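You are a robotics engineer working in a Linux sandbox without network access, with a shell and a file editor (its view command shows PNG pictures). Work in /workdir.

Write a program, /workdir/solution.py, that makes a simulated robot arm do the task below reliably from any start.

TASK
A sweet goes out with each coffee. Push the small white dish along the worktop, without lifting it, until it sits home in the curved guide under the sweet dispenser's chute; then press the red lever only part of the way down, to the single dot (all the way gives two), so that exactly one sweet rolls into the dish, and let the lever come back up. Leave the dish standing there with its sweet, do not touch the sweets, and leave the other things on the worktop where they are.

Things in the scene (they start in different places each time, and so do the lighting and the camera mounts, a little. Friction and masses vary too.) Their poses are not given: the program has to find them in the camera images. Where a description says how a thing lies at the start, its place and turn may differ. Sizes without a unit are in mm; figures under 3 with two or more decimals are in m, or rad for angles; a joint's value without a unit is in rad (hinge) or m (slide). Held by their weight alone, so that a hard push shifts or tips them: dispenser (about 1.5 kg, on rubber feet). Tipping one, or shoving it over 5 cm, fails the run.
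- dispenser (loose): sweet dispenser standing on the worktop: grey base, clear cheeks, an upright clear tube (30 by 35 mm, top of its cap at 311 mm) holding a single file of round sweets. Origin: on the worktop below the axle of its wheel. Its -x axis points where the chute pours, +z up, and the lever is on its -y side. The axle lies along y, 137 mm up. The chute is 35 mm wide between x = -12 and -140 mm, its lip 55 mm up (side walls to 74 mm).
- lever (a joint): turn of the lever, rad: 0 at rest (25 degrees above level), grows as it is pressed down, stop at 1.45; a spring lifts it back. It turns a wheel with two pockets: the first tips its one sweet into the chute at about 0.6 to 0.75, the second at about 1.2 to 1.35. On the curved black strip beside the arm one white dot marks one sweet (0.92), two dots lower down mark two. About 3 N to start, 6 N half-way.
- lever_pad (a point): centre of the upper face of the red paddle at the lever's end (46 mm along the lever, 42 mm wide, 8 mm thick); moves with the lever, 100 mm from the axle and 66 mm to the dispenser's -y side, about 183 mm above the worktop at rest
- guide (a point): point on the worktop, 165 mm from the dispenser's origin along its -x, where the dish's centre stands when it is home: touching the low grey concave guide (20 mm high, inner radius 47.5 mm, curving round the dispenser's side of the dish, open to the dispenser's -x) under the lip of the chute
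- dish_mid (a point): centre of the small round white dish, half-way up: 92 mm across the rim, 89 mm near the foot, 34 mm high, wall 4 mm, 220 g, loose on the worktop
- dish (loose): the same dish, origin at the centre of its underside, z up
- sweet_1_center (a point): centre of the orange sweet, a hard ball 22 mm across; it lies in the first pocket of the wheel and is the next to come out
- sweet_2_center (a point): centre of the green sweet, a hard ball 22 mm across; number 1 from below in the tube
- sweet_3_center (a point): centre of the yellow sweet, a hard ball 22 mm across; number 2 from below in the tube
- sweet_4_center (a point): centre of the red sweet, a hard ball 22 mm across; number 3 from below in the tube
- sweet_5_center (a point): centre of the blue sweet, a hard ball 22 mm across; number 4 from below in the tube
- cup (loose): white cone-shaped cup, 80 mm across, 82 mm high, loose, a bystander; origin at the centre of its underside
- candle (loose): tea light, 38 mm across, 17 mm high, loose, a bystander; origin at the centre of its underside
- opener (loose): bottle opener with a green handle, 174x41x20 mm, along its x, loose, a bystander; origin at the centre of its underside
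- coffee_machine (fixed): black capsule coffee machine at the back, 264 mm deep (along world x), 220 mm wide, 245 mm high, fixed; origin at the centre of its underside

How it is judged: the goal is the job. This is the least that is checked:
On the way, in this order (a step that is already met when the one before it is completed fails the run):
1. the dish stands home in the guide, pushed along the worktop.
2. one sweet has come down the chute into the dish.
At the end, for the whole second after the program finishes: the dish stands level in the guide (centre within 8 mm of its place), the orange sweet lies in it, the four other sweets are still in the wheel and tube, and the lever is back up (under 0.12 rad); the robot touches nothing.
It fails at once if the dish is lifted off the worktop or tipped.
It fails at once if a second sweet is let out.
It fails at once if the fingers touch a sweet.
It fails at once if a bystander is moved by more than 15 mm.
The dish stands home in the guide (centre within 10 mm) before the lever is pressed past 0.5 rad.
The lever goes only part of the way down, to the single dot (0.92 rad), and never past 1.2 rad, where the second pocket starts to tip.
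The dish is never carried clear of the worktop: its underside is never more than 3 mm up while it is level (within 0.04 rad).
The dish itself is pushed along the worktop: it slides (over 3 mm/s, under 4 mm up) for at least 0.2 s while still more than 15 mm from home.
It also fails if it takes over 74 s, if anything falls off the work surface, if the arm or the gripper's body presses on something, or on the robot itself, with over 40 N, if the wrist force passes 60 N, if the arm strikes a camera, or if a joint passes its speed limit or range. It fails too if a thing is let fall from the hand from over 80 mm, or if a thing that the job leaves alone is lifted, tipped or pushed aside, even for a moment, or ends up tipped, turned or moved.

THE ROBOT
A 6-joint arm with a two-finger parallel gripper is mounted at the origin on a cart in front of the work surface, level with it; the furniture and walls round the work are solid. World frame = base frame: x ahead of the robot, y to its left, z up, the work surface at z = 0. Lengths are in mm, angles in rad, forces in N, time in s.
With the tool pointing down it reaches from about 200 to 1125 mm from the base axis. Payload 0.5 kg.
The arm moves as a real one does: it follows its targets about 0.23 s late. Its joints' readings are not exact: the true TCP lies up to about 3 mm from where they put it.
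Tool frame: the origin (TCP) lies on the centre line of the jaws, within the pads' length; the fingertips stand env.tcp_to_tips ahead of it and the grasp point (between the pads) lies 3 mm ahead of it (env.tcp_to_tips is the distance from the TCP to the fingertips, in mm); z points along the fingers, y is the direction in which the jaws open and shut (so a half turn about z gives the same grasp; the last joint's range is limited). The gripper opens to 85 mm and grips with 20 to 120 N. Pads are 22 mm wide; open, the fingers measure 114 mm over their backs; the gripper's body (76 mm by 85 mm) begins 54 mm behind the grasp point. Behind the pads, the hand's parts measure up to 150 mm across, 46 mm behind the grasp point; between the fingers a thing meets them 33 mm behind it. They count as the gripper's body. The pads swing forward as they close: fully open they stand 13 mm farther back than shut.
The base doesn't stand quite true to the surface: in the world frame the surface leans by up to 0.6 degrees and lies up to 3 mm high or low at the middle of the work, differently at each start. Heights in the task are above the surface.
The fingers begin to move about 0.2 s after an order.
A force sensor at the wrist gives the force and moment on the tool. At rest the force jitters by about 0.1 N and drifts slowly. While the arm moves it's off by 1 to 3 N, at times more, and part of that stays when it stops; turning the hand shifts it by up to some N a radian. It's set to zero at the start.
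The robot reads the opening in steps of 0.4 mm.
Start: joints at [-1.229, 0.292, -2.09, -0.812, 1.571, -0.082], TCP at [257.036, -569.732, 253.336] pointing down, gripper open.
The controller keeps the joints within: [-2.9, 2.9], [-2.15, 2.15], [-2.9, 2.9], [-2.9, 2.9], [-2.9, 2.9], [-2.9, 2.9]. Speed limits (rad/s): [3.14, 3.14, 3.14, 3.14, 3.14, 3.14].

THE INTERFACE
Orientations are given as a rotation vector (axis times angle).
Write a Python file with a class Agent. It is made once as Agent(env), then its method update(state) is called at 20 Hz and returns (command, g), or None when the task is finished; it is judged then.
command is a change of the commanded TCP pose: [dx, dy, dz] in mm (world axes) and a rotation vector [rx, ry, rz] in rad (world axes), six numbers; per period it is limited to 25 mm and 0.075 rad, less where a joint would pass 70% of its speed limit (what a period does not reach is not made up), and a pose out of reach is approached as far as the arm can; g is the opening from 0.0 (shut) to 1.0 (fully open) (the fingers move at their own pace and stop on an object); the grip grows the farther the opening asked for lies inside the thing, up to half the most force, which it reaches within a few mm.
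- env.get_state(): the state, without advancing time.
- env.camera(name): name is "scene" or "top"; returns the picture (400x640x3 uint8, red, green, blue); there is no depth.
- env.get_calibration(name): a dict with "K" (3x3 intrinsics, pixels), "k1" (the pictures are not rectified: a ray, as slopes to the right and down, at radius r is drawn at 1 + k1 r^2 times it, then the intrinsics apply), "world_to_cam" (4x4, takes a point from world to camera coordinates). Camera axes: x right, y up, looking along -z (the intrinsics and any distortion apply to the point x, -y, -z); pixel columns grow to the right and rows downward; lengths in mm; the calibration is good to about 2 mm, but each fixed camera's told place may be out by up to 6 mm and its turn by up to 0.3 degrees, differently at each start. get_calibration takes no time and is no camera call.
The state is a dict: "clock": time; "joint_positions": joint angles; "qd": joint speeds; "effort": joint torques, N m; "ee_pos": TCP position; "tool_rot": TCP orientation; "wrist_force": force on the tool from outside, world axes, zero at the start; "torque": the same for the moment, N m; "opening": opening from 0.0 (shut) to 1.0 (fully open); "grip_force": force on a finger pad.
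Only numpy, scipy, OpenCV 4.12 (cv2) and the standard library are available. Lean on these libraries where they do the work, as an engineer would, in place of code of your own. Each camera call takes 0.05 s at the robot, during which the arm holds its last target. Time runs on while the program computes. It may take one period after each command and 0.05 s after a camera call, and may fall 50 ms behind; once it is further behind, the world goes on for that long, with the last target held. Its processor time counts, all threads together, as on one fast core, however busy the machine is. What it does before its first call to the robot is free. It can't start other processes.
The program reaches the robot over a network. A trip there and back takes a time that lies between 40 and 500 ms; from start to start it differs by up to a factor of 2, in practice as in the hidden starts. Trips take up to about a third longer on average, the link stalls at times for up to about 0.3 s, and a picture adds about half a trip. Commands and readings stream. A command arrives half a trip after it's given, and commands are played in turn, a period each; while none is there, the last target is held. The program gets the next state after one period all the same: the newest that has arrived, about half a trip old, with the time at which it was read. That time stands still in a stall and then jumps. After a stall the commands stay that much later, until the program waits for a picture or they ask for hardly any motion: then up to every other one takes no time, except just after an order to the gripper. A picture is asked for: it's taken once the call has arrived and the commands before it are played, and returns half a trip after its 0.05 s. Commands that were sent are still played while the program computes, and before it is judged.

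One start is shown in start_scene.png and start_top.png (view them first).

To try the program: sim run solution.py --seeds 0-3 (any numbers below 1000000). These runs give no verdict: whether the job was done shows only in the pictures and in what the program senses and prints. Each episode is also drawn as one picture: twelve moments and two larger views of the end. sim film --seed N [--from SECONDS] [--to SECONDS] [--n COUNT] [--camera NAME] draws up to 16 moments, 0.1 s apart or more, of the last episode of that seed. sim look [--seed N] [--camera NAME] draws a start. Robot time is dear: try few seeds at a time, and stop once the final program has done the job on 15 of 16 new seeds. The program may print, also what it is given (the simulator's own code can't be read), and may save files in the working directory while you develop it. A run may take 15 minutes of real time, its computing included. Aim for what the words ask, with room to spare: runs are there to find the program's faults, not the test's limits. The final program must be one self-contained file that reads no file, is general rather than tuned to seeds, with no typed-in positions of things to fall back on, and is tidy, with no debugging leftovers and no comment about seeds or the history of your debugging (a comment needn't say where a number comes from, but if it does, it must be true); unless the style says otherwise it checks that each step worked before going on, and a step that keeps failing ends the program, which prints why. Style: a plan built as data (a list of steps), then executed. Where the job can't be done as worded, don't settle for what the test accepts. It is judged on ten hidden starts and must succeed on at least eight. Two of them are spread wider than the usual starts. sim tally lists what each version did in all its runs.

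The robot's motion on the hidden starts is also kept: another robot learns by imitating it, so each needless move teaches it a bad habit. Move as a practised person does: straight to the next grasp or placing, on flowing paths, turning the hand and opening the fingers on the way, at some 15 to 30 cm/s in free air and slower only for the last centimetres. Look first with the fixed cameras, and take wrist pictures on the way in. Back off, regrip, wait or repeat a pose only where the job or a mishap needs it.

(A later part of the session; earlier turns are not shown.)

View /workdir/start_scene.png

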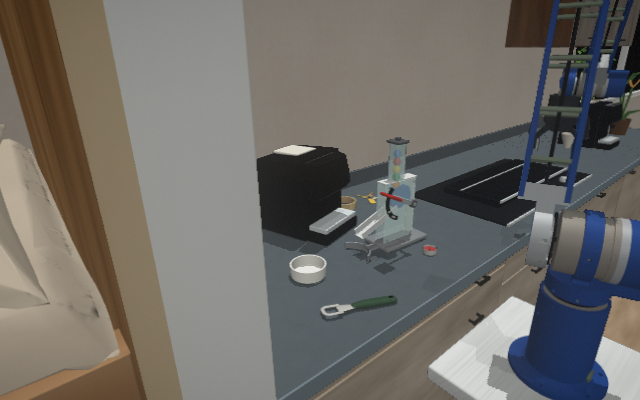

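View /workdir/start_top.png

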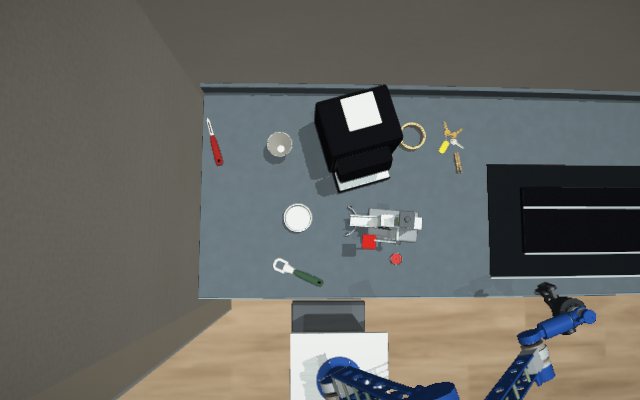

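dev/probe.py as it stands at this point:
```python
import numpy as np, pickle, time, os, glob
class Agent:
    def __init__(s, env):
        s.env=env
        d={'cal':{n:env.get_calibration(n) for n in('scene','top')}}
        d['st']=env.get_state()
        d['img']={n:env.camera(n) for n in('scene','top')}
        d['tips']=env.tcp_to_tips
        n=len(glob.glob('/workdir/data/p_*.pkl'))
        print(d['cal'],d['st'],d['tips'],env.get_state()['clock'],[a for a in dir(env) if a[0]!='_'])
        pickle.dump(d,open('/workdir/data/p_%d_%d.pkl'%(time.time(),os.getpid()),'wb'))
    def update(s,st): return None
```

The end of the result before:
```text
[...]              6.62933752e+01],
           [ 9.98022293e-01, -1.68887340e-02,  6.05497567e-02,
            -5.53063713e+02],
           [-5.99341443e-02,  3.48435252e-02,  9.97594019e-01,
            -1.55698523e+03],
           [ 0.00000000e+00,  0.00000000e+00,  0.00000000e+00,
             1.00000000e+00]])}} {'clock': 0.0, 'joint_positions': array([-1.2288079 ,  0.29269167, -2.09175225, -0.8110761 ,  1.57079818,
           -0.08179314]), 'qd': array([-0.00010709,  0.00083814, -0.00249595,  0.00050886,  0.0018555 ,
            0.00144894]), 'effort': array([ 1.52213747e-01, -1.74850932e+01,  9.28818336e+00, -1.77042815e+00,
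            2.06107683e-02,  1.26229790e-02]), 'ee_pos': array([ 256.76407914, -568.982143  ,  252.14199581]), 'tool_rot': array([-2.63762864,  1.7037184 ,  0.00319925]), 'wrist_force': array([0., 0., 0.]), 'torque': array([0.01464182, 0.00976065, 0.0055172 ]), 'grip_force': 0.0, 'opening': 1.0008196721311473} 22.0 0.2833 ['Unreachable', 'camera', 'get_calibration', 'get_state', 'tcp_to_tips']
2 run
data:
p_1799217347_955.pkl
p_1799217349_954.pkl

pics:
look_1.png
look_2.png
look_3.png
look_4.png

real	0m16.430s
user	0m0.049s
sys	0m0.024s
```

```bash
cd /workdir; sim run dev/probe.py --seeds 2-23 | grep -c ran; ls data pics; cat > dev/common.py <<'E'
import numpy as np, pickle, glob, cv2
def load(): return [pickle.load(open(f,'rb')) for f in sorted(glob.glob('/workdir/data/p_*.pkl'))]
def proj(c,P):
    P=np.asarray(P,float); T=c['world_to_cam']; q=P@T[:3,:3].T+T[:3,3]
    x=q[...,0]/-q[...,2]; y=q[...,1]/q[...,2]; f=1+c['k1']*(x*x+y*y); K=c['K']
    return np.stack([K[0,0]*x*f+K[0,2],K[1,1]*y*f+K[1,2]],-1)
E
cat > dev/mont.py <<'E'
from common import *
D=load()
for k in range(0,len(D),12):
    t=[cv2.resize(d['img']['top'][60:320,170:500,::-1],None,fx=1.5,fy=1.5,interpolation=cv2.INTER_CUBIC) for d in D[k:k+12]]
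    cv2.imwrite(f'/workdir/pics/m{k//12}.png',np.vstack([np.hstack(t[i:i+4]) for i in range(0,12,4)]))
for d in D:
    print([np.linalg.inv(d['cal'][n]['world_to_cam'])[:3,3].round() for n in('top','scene')])
E
cd dev; python3 mont.py
```

```text
22
data:
p_1799217347_955.pkl
p_1799217349_954.pkl
p_1799217369_994.pkl
p_1799217371_992.pkl
p_1799217373_996.pkl
p_1799217373_998.pkl
p_1799217380_1025.pkl
p_1799217385_1028.pkl
p_1799217392_1031.pkl
p_1799217392_1034.pkl
p_1799217392_1057.pkl
p_1799217401_1060.pkl
p_1799217407_1073.pkl
p_1799217408_1076.pkl
p_1799217408_1079.pkl
p_1799217419_1103.pkl
p_1799217420_1097.pkl
p_1799217421_1100.pkl
p_1799217423_1111.pkl
p_1799217429_1132.pkl
p_1799217431_1129.pkl
p_1799217433_1135.pkl
p_1799217433_1138.pkl
p_1799217438_1161.pkl

pics:
look_1.png
look_2.png
look_3.png
look_4.png
[array([ 460.,  111., 1584.]), array([-105.,  637.,  493.])]
[array([ 447.,  112., 1591.]), array([-125.,  615.,  491.])]
[array([ 432.,   98., 1604.]), array([-125.,  628.,  490.])]
[array([ 430.,   92., 1612.]), array([-131.,  614.,  496.])]
[array([ 458.,  111., 1584.]), array([-111.,  641.,  515.])]
[array([ 424.,   95., 1610.]), array([-118.,  641.,  490.])]
[array([ 443.,   87., 1615.]), array([-104.,  645.,  519.])]
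[array([ 441.,  106., 1582.]), array([-142.,  621.,  485.])]
[array([ 428.,  116., 1602.]), array([-138.,  638.,  507.])]
[array([ 432.,  110., 1608.]), array([-126.,  652.,  487.])]
[array([ 447.,   99., 1617.]), array([-135.,  637.,  492.])]
[array([ 418.,  112., 1578.]), array([-140.,  643.,  499.])]
[array([ 417.,  109., 1613.]), array([-112.,  635.,  495.])]
[array([ 456.,   90., 1591.]), array([-118.,  635.,  493.])]
[array([ 416.,  110., 1581.]), array([-122.,  635.,  478.])]
[array([ 441.,  104., 1580.]), array([-118.,  621.,  493.])]
[array([ 424.,   81., 1578.]), array([-145.,  627.,  483.])]
[array([ 423.,  110., 1615.]), array([-128.,  615.,  504.])]
[array([ 405.,   94., 1607.]), array([-123.,  630.,  502.])]
[array([ 444.,  125., 1608.]), array([-139.,  628.,  477.])]
[array([ 419.,   91., 1609.]), array([-124.,  611.,  500.])]
[array([ 460.,  105., 1620.]), array([-124.,  632.,  526.])]
[array([ 456.,  106., 1617.]), array([-143.,  644.,  493.])]
[array([ 425.,  118., 1613.]), array([-131.,  616.,  488.])]
```

View /workdir/pics/m0.png

View /workdir/pics/m1.png

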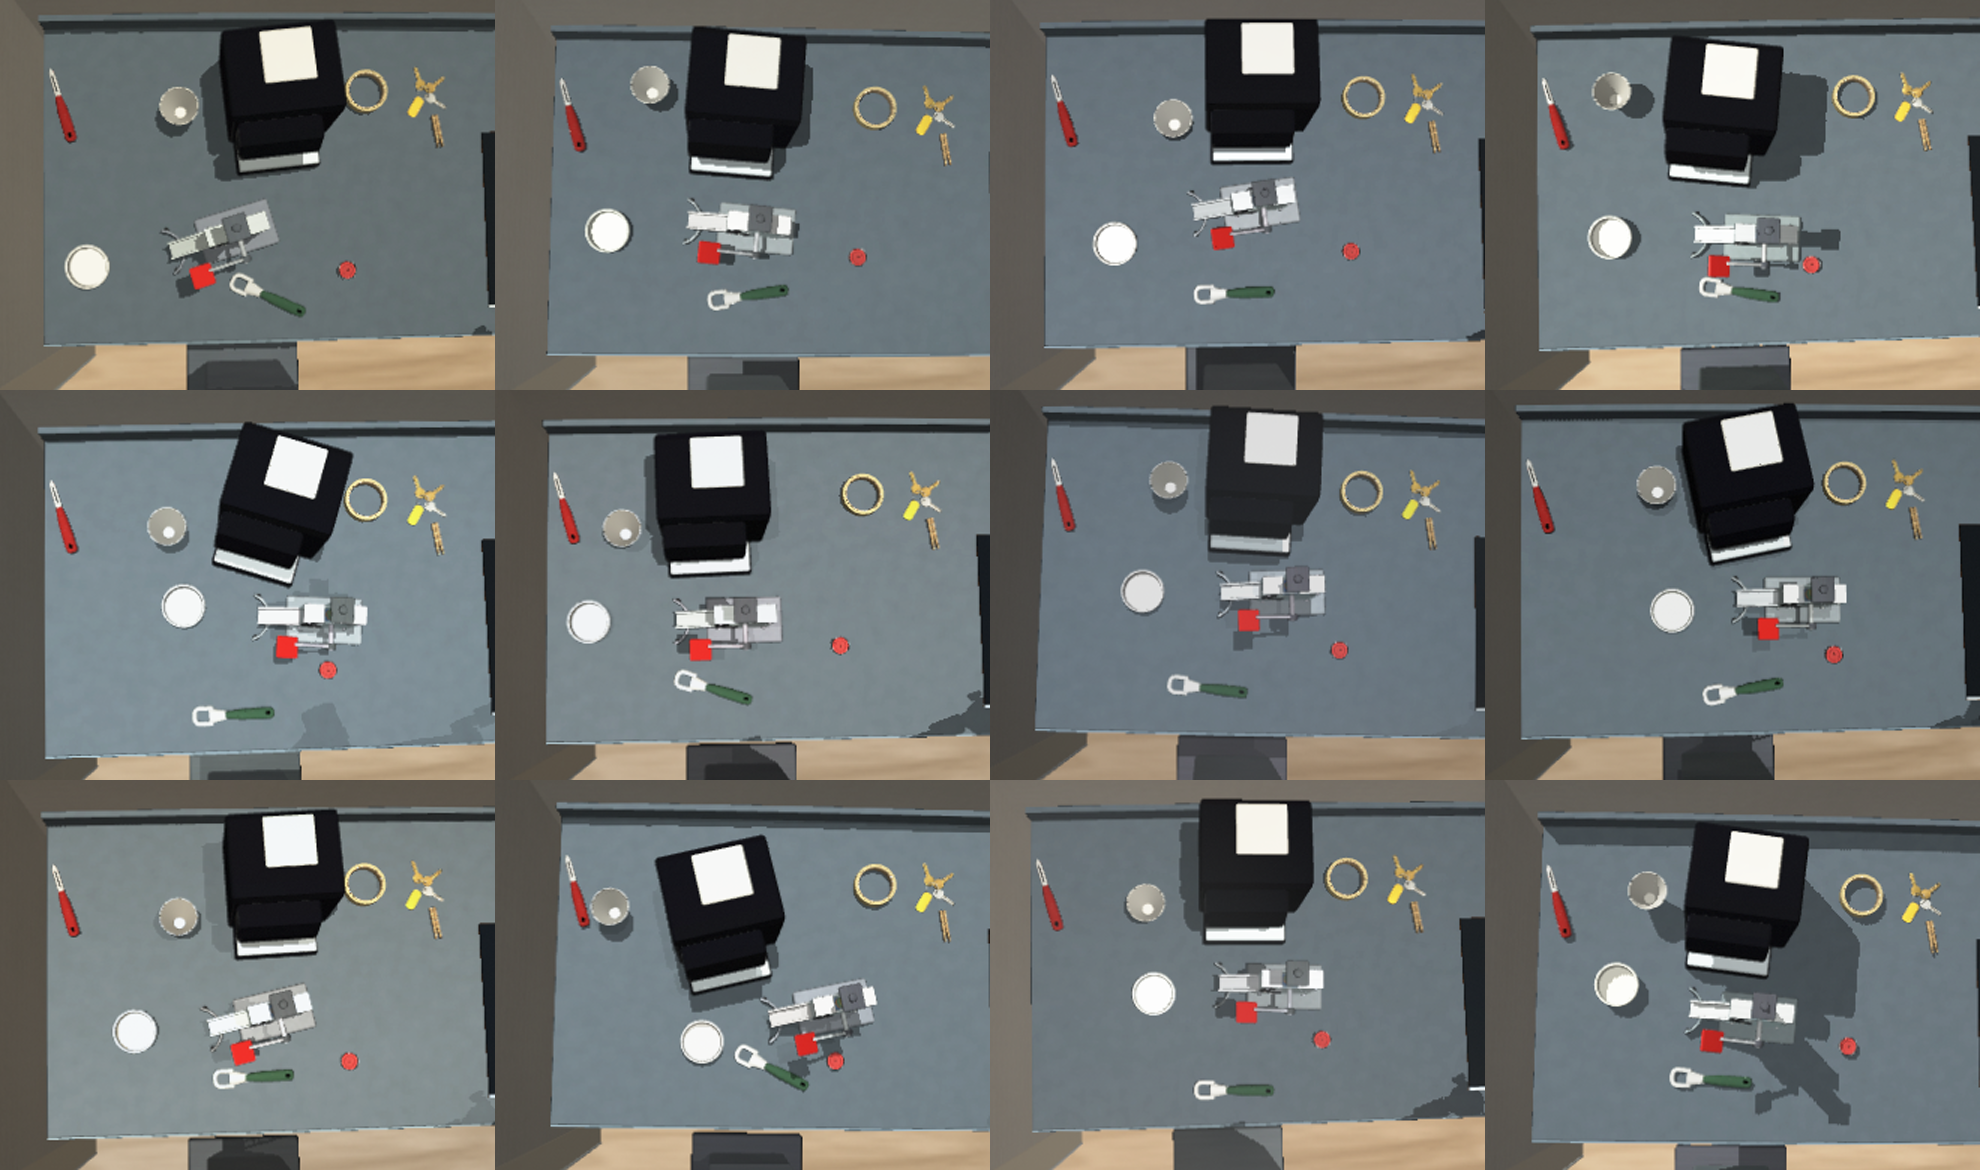

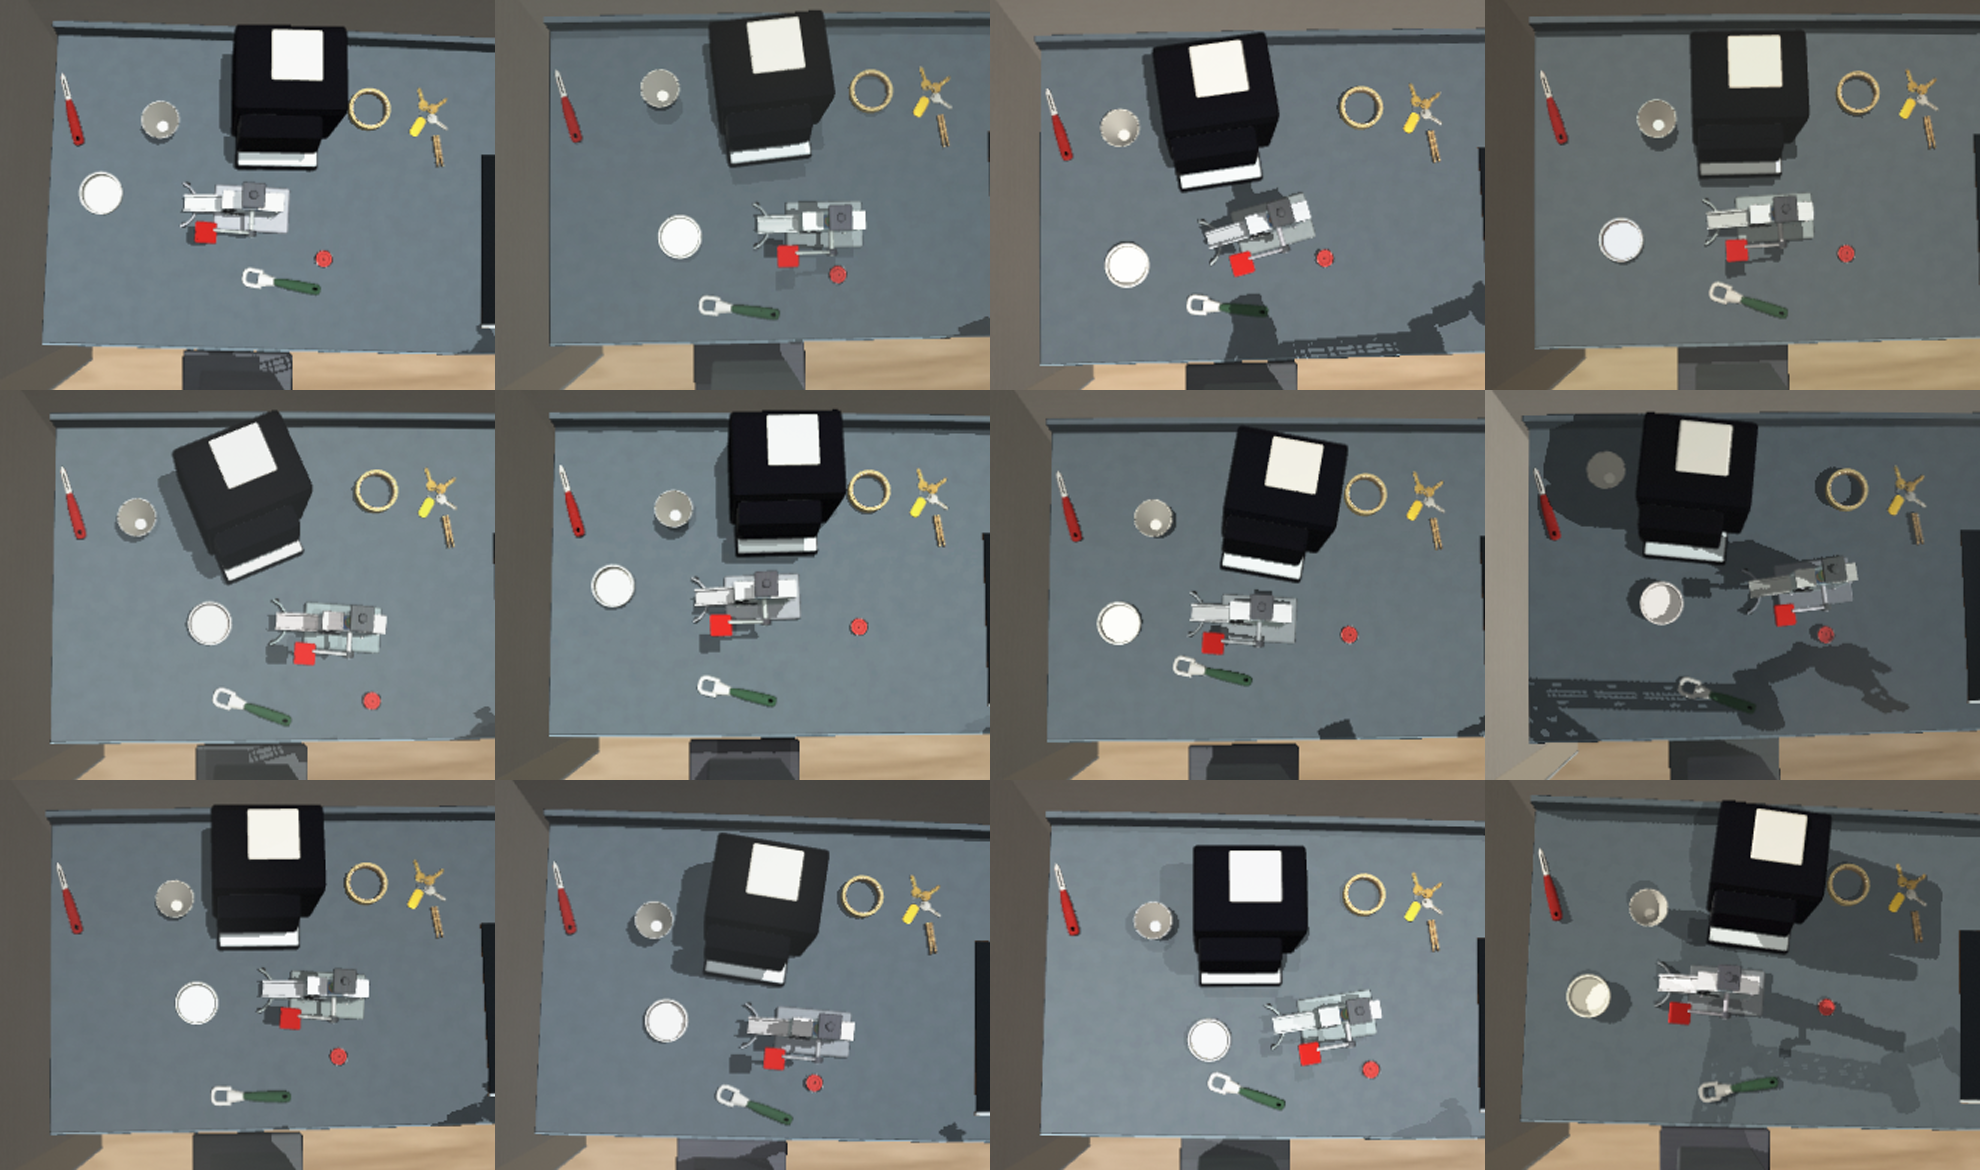

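```bash
cd /workdir/dev; cat > zoom.py <<'E'
from common import *
D=load()
rows=[]
for i in (1,0,19):
    d=D[i]; im=d['img']['top'].astype(int)
    r=(im[...,0]-np.maximum(im[...,1],im[...,2])>70).astype(np.uint8); r[:,:260]=0; r[300:]=0
    n,l,s,c=cv2.connectedComponentsWithStats(r); k=1+s[1:,4].argmax(); u,v=c[k].astype(int)
    a=cv2.resize(d['img']['top'][v-50:v+20,u-40:u+70,::-1],None,fx=9,fy=9,interpolation=cv2.INTER_NEAREST)
    im=d['img']['scene'].astype(int)
    r=(im[...,0]-np.maximum(im[...,1],im[...,2])>60).astype(np.uint8); r[:,:260]=0; r[235:]=0;r[:170]=0
    n,l,s,c=cv2.connectedComponentsWithStats(r); k=1+s[1:,4].argmax(); u,v=c[k].astype(int)
    b=cv2.resize(d['img']['scene'][v-75:v+82,u-70:u+70,::-1],(560,630),interpolation=cv2.INTER_CUBIC)
    rows.append(np.hstack([a,b]))
cv2.imwrite('../pics/z.png',np.vstack(rows))
E
python3 zoom.py
```

View /workdir/pics/z.png

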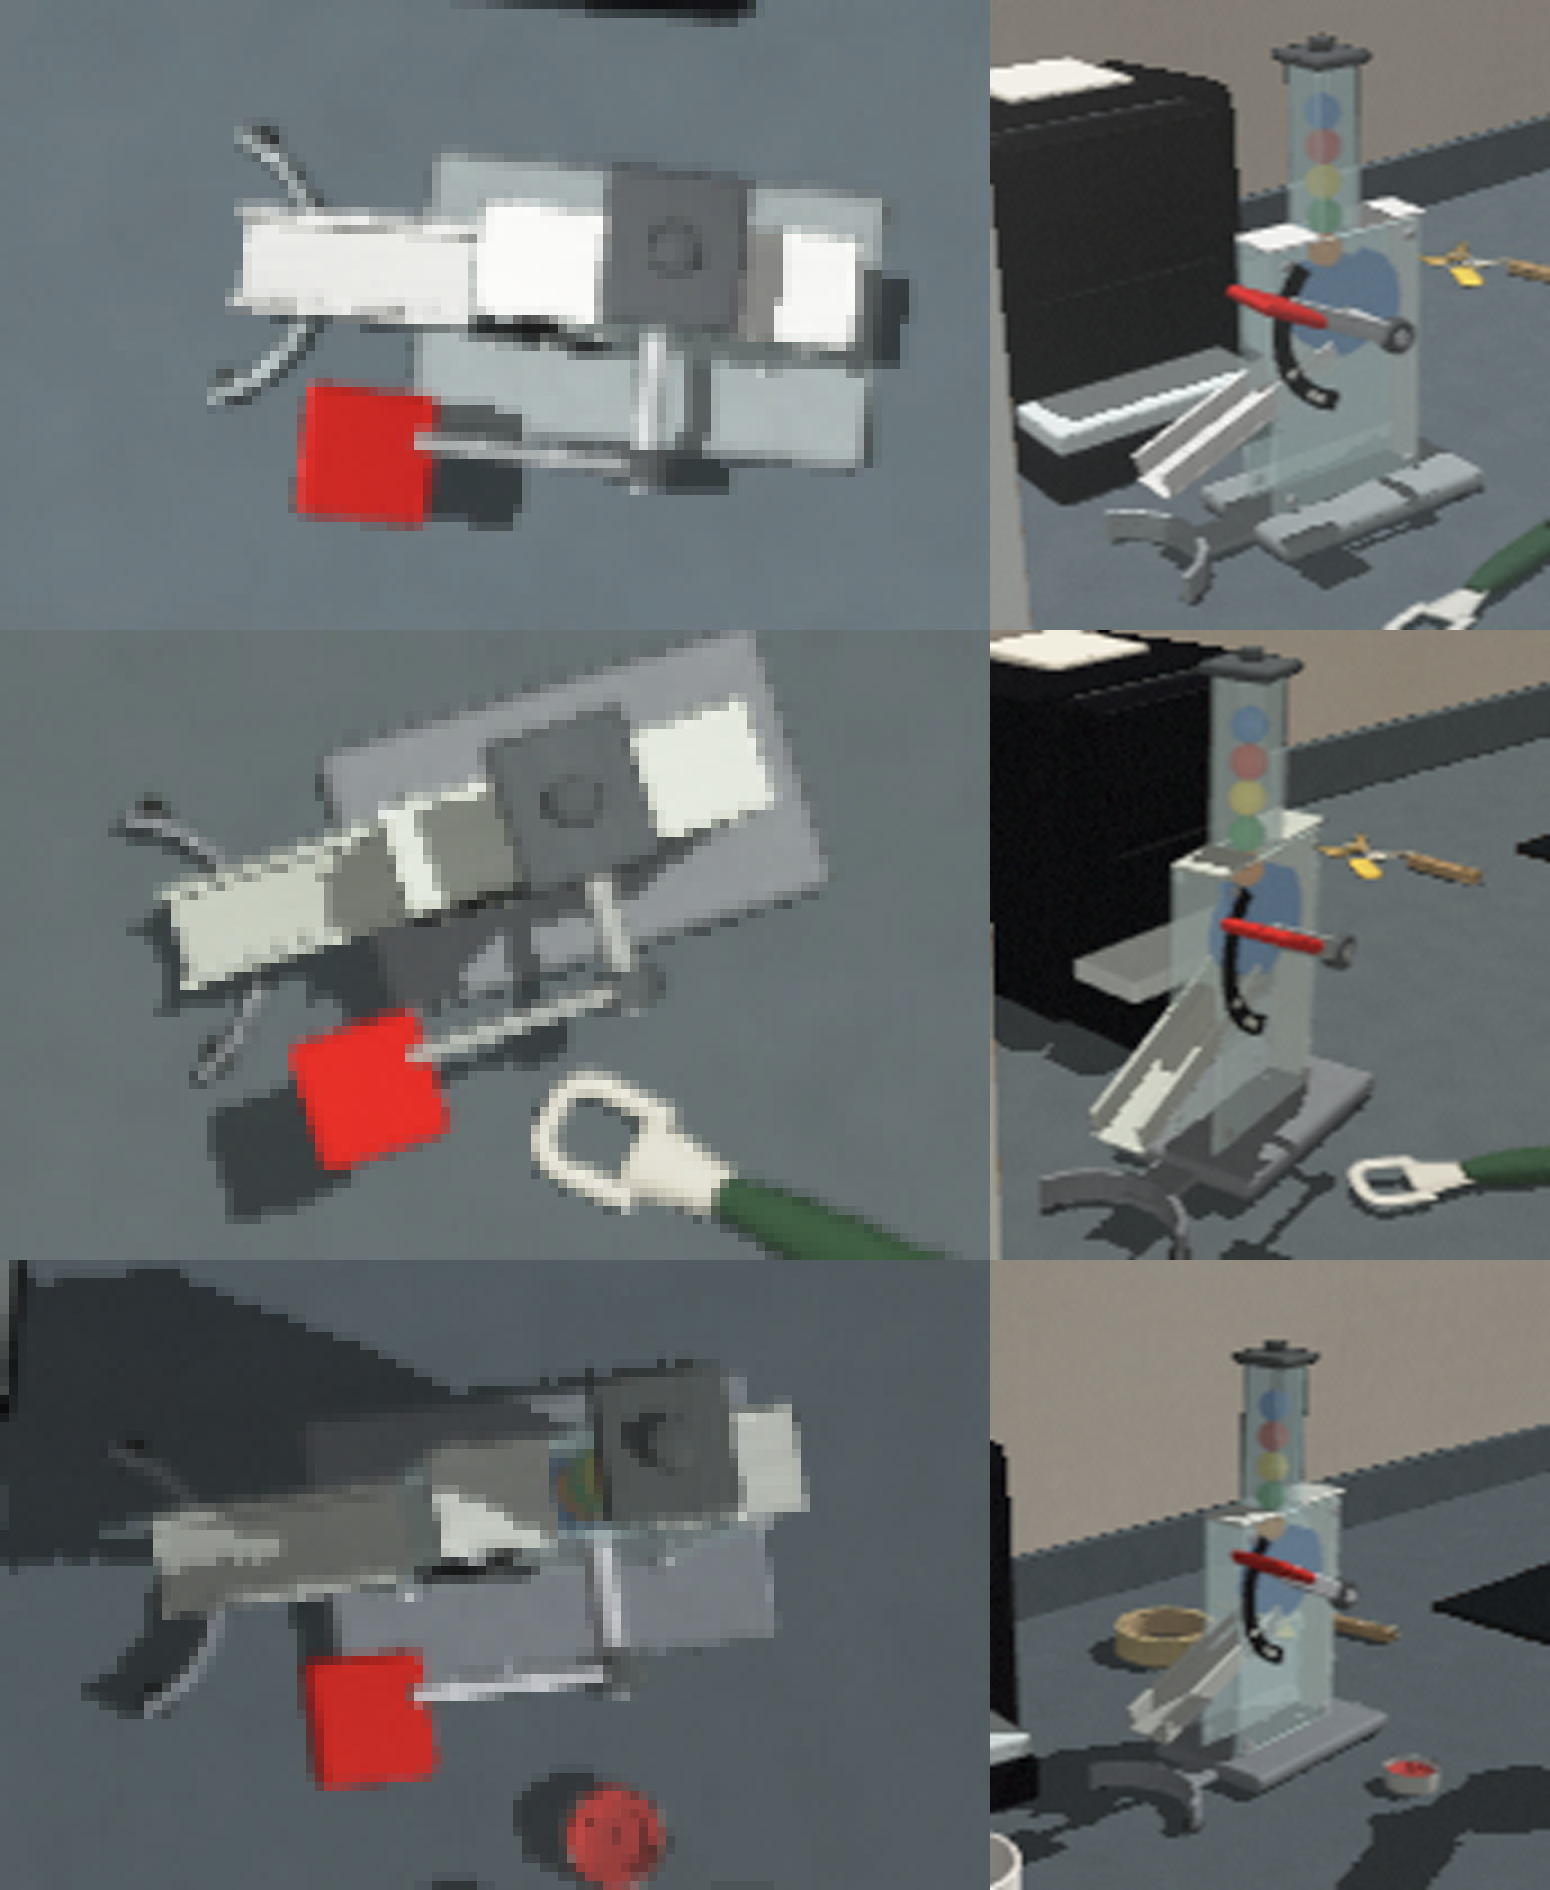

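```bash
cd /workdir/dev; cat >> common.py <<'E'
def back(c,uv,z):
    uv=np.asarray(uv,float);K=c['K'];d=(uv-K[:2,2])/K[0,0];p=d.copy()
    for _ in range(6): p=d/(1+c['k1']*(p*p).sum(-1,keepdims=True))
    T=np.linalg.inv(c['world_to_cam']); r=np.stack([p[...,0],-p[...,1],-np.ones(p.shape[:-1])],-1)@T[:3,:3].T
    return T[:3,3]+r*((z-T[2,3])/r[...,2])[...,None]
def W(p,P):
    c,s=np.cos(p[2]),np.sin(p[2]); P=np.asarray(P,float)
    return np.stack([p[0]+c*P[...,0]-s*P[...,1],p[1]+s*P[...,0]+c*P[...,1],P[...,2]],-1)
def samp(im,uv):
    sh=uv.shape[:-1]; u=uv.astype(np.float32)
    if u.ndim!=3: u=u.reshape(1,-1,2)
    return cv2.remap(im,u[...,0],u[...,1],cv2.INTER_LINEAR).reshape(sh+im.shape[2:])
E
cat > fit0.py <<'E'
from common import *
from scipy.optimize import minimize
D=load()
def lev(r,y,h): a=np.radians(25); return [-r*np.cos(a)+h*np.sin(a),y,137+r*np.sin(a)+h*np.cos(a)]
seg=[(lev(77,-45,4),lev(123,-45,4)),(lev(77,-87,4),lev(123,-87,4)),(lev(123,-45,2),lev(123,-87,2)),(lev(77,-45,2),lev(77,-87,2)),
 (lev(15,-69,4),lev(75,-69,4)),(lev(15,-63,4),lev(75,-63,4)),((-140,17.5,70),(-80,17.5,90)),((-140,-17.5,70),(-80,-17.5,90))]
P=[];T=[]
for a,b in seg:
    a,b=np.array(a),np.array(b);L=np.linalg.norm(b-a)
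    for t in np.linspace(.1,.9,int(L/3)): P.append(a+t*(b-a));T.append((b-a)/L)
P=np.array(P);T=np.array(T);N=np.c_[-T[:,1],T[:,0],0*T[:,0]];N/=np.linalg.norm(N,axis=1)[:,None]
poses=[]
for d in D:
    c=d['cal']['top'];im=d['img']['top'].astype(np.float32)
    r=(im[...,0]>2.2*np.maximum(im[...,1],im[...,2])+10).astype(np.uint8); r[:,:260]=0; r[300:]=0
    n,l,s,cc=cv2.connectedComponentsWithStats(r); k=1+s[1:,4].argmax(); pad=back(c,cc[k],181)
    L=cv2.GaussianBlur(np.log(im+10),(0,0),.6)
    def f(p):
        g=samp(L,proj(c,W(p,P+2*N)))-samp(L,proj(c,W(p,P-2*N)))
        return -np.tanh(np.linalg.norm(g,axis=1)/.8).mean()
    c0=[np.r_[pad[:2]-W([0,0,a],lev(100,-66,2))[:2],a] for a in np.radians(np.arange(-180,180,2))]
    p=min(c0,key=f)
    p=minimize(f,p,method='Nelder-Mead',options=dict(initial_simplex=p+np.vstack([np.zeros(3),np.diag([2,2,.02])]))).x
    poses.append(p); print(p[:2].round(1),np.degrees(p[2]).round(1),round(f(p),2),s[k,4],np.sort(s[1:,4])[-2:])
np.save('poses.npy',poses)
E
python3 fit0.py
cat > avg.py <<'E'
from common import *
D=load();poses=np.load('poses.npy')
def grid(im,x0,y0,S):
    im=im.copy()
    for x in range(-200,101,20):
        u=int((x-x0)*S);cv2.line(im,(u,0),(u,8),(0,255,255));cv2.putText(im,str(x),(u-10,20),0,.35,(0,255,255))
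    for y in range(-100,321,20):
        v=int((y0-y)*S);cv2.line(im,(0,v),(8,v),(0,255,255));cv2.putText(im,str(y),(10,v+4),0,.35,(0,255,255))
    return im
S=3;X,Y=np.meshgrid(np.arange(-190,100,1/S),np.arange(80,-100,-1/S));o=[]
for z in (14,75,190,305):
    a=np.mean([samp(d['img']['top'],proj(d['cal']['top'],W(p,np.stack([X,Y,0*X+z],-1)))) for d,p in zip(D,poses)],0)
    o.append(grid(a[...,::-1].astype(np.uint8),-190,80,S))
cv2.imwrite('../pics/z.png',np.vstack([np.hstack(o[:2]),np.hstack(o[2:])]))
X,Z=np.meshgrid(np.arange(-190,100,1/S),np.arange(330,-20,-1/S));o=[]
for y in (-19,-66):
    a=np.mean([samp(d['img']['scene'],proj(d['cal']['scene'],W(p,np.stack([X,0*X+y,Z],-1)))) for d,p in zip(D,poses)],0)
    o.append(grid(a[...,::-1].astype(np.uint8),-190,330,S))
cv2.imwrite('../pics/z2.png',np.hstack(o))
E
python3 avg.py
```

View /workdir/pics/z.png

View /workdir/pics/z2.png

```text
[493.1  56. ] -75.0 -0.65 211 [ 84 211]
[537.9  20. ] -95.7 -0.61 200 [ 84 200]
[563.8 -13. ] -83.1 -0.56 195 [ 81 195]
[497.8 -25.1] -93.6 -0.61 183 [ 79 183]
[ 534.5 -133.5] -93.7 -0.65 193 [ 86 193]
[530.9  35.1] -85.1 -0.59 191 [ 86 191]
[576.9 -78.6] -86.2 -0.54 175 [ 79 175]
[ 549.2 -142.3] -91.1 -0.56 189 [ 87 189]
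[517.4 -31.5] -77.8 -0.57 196 [ 85 196]
[ 534.3 -143.4] -78.2 -0.63 178 [ 85 178]
[564.8 -88.5] -91.6 -0.53 187 [ 75 187]
[521.9 -13.8] -95.5 -0.62 198 [ 86 198]
[567.   22.7] -92.8 -0.69 186 [ 79 186]
[ 515.2 -127.3] -90.2 -0.57 183 [ 81 183]
[545.2 -31.2] -76.1 -0.63 195 [ 85 195]
[524.9 -49.8] -87.8 -0.57 191 [ 83 191]
[ 502.9 -156.3] -94.6 -0.58 187 [ 80 187]
[560.8  -4.4] -87.9 -0.6 191 [ 85 191]
[526.3   8. ] -94.1 -0.57 190 [ 79 190]
[ 590.8 -164.6] -83.7 -0.57 177 [ 48 177]
[ 557.4 -137.6] -94.2 -0.57 174 [ 85 174]
[ 503.6 -126.5] -93.7 -0.56 180 [ 83 180]
[ 525.  -179.6] -80.7 -0.59 179 [ 84 179]
[557.   25.7] -93.8 -0.6 195 [ 80 195]
```

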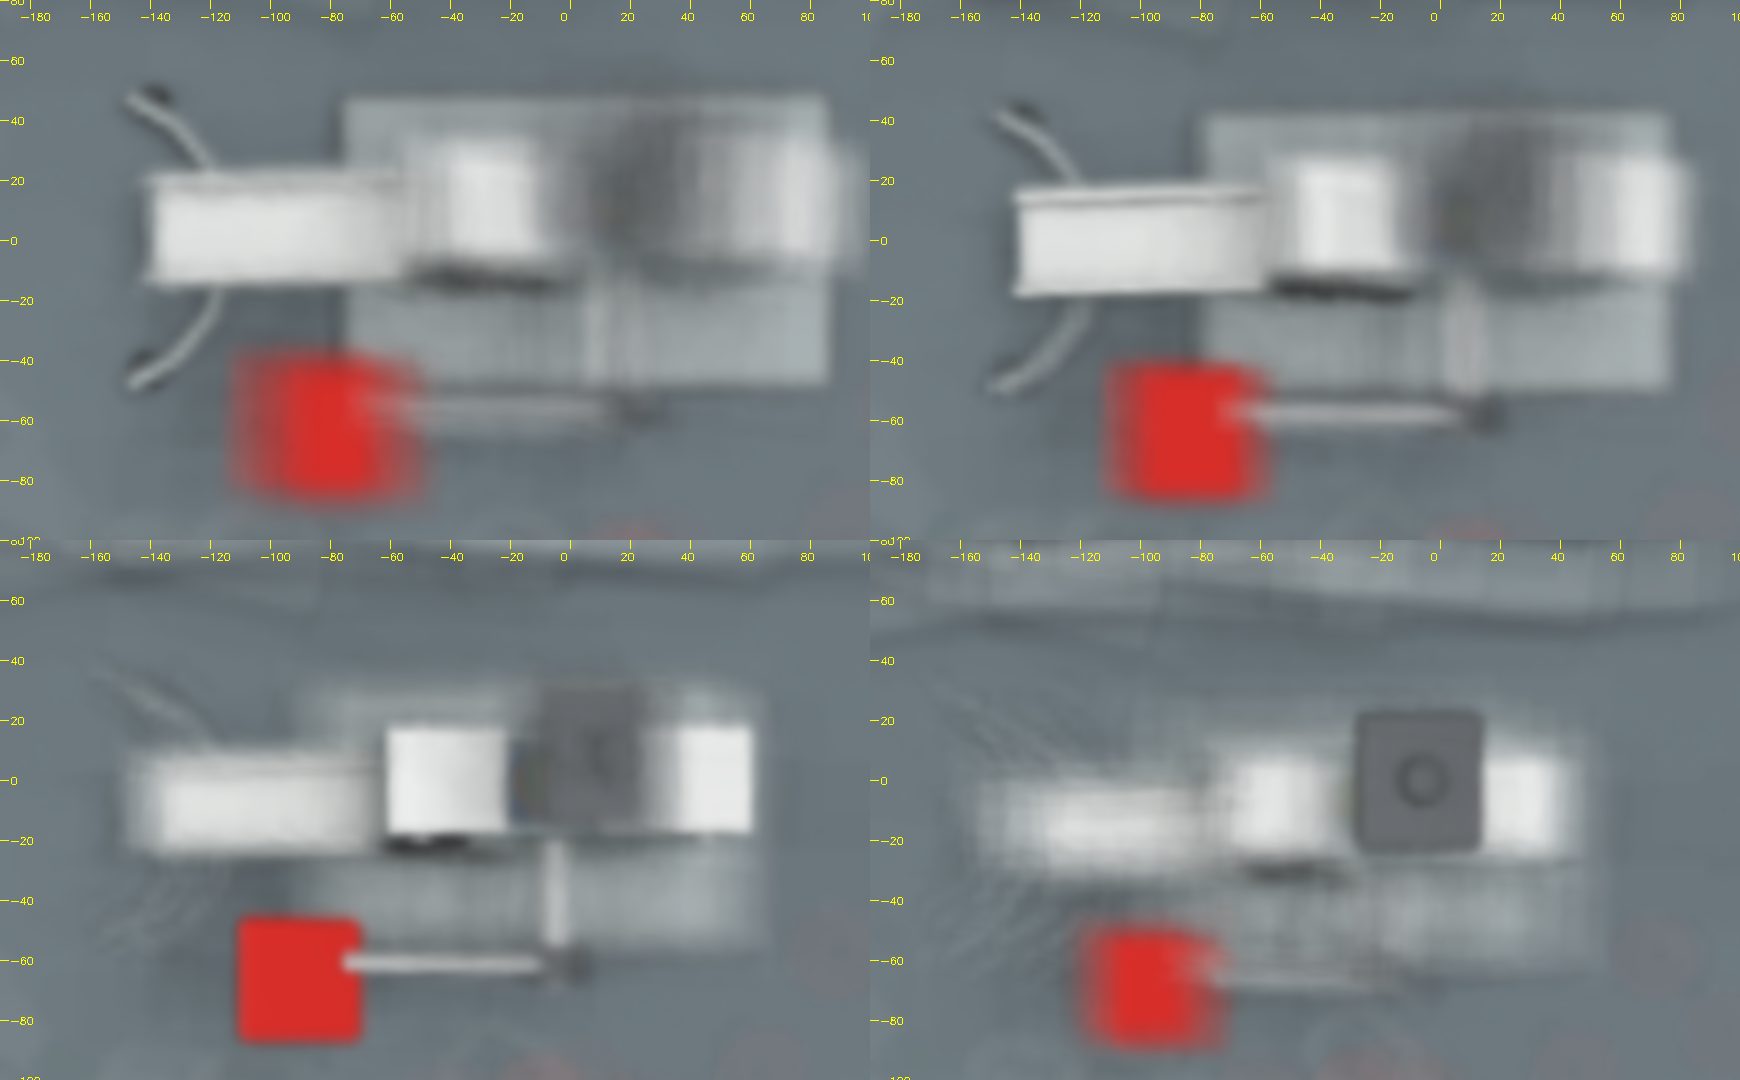

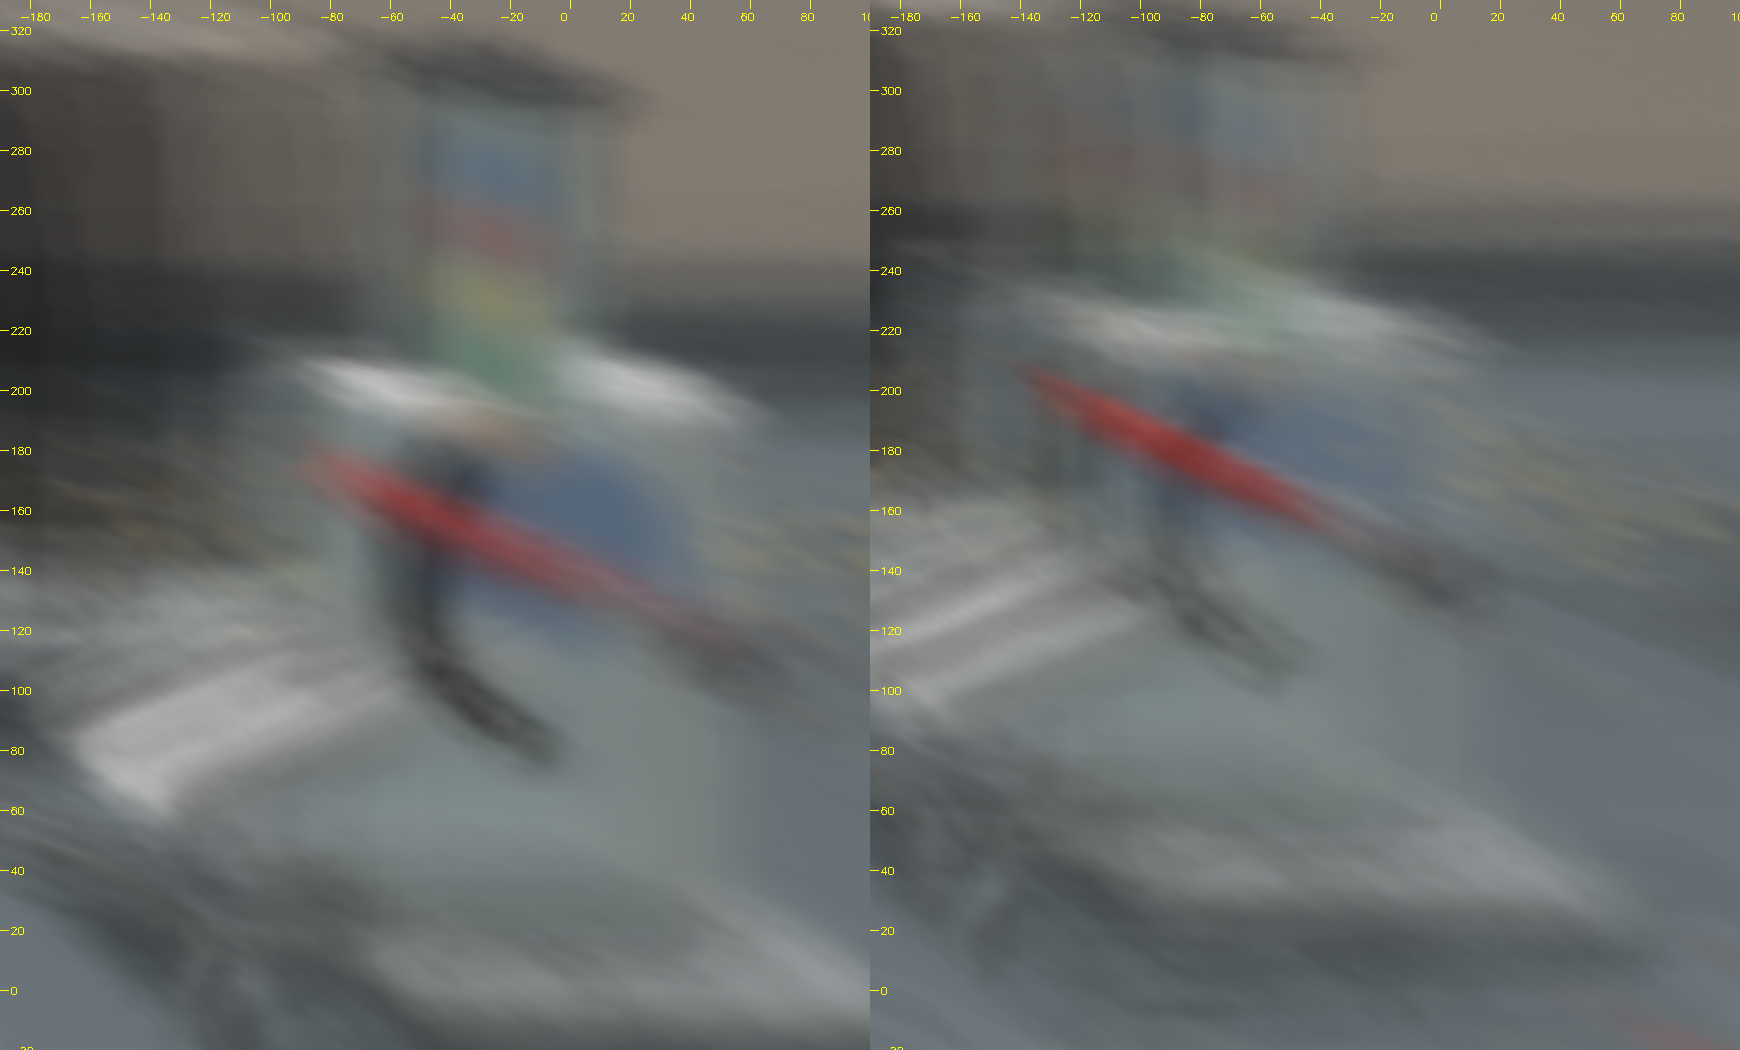

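```bash
cd /workdir/dev; cat > rect.py <<'E'
from common import *
D=load();o=[]
Y,X=np.meshgrid(np.arange(650,-300,-2.),np.arange(1000,-120,-2.))
a=np.mean([samp(d['img']['top'],proj(d['cal']['top'],np.stack([X,Y,0*X],-1))) for d in D],0).astype(np.uint8)
for im in [a]+[samp(D[i]['img']['top'],proj(D[i]['cal']['top'],np.stack([X,Y,0*X],-1))) for i in (0,12,19)]:
    im=im[...,::-1].copy()
    for y in range(600,-300,-100): u=(650-y)//2; cv2.line(im,(u,0),(u,8),(0,255,255));cv2.putText(im,str(y),(u-10,20),0,.35,(0,255,255))
    for x in range(900,-120,-100): v=(1000-x)//2; cv2.line(im,(0,v),(8,v),(0,255,255));cv2.putText(im,str(x),(10,v+4),0,.35,(0,255,255))
    o.append(im)
cv2.imwrite('../pics/z.png',cv2.resize(np.vstack([np.hstack(o[:2]),np.hstack(o[2:])]),None,fx=1.5,fy=1.5))
for d in D:
    ys=np.arange(350,520.,1);X_,Y_=np.meshgrid(np.arange(350,600,5.),ys)
    p=np.median(samp(d['img']['top'].astype(np.float32),proj(d['cal']['top'],np.stack([X_,Y_,0*X_],-1))),1)
    ch=np.log(p[:,0]/p[:,2]); g=ch[4:]-ch[:-4]; print(ys[2+g.argmax()],p[60].round(),p[-1].round(),g.max().round(2))
E
python3 rect.py
```

View /workdir/pics/z.png

```text
468.0 [103. 113. 115.] [109. 103.  92.] 0.26
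461.0 [108. 121. 127.] [105. 101.  93.] 0.23
452.0 [110. 123. 132.] [94. 90. 84.] 0.22
463.0 [119. 132. 138.] [84. 80. 73.] 0.24
461.0 [128. 144. 152.] [82. 79. 73.] 0.24
460.0 [126. 138. 143.] [85. 80. 72.] 0.21
458.0 [106. 119. 129.] [74. 72. 68.] 0.17
460.0 [104. 117. 124.] [74. 71. 65.] 0.28
459.0 [134. 145. 147.] [86. 80. 71.] 0.25
462.0 [120. 134. 142.] [84. 80. 74.] 0.17
463.0 [109. 119. 125.] [122. 116. 107.] 0.24
456.0 [111. 124. 131.] [90. 86. 81.] 0.19
464.0 [115. 130. 138.] [91. 89. 82.] 0.21
463.0 [103. 117. 123.] [103. 100.  93.] 0.24
466.0 [111. 122. 129.] [114. 108. 100.] 0.26
464.0 [102. 110. 111.] [80. 75. 66.] 0.2
464.0 [123. 137. 144.] [94. 91. 84.] 0.19
453.0 [120. 135. 141.] [89. 86. 79.] 0.2
465.0 [106. 118. 122.] [90. 86. 78.] 0.23
451.0 [82. 93. 97.] [152. 146. 134.] 0.27
465.0 [105. 117. 124.] [90. 87. 81.] 0.2
467.0 [109. 122. 131.] [101.  98.  92.] 0.21
458.0 [131. 144. 151.] [90. 85. 79.] 0.2
456.0 [ 97. 107. 109.] [87. 82. 74.] 0.22
```

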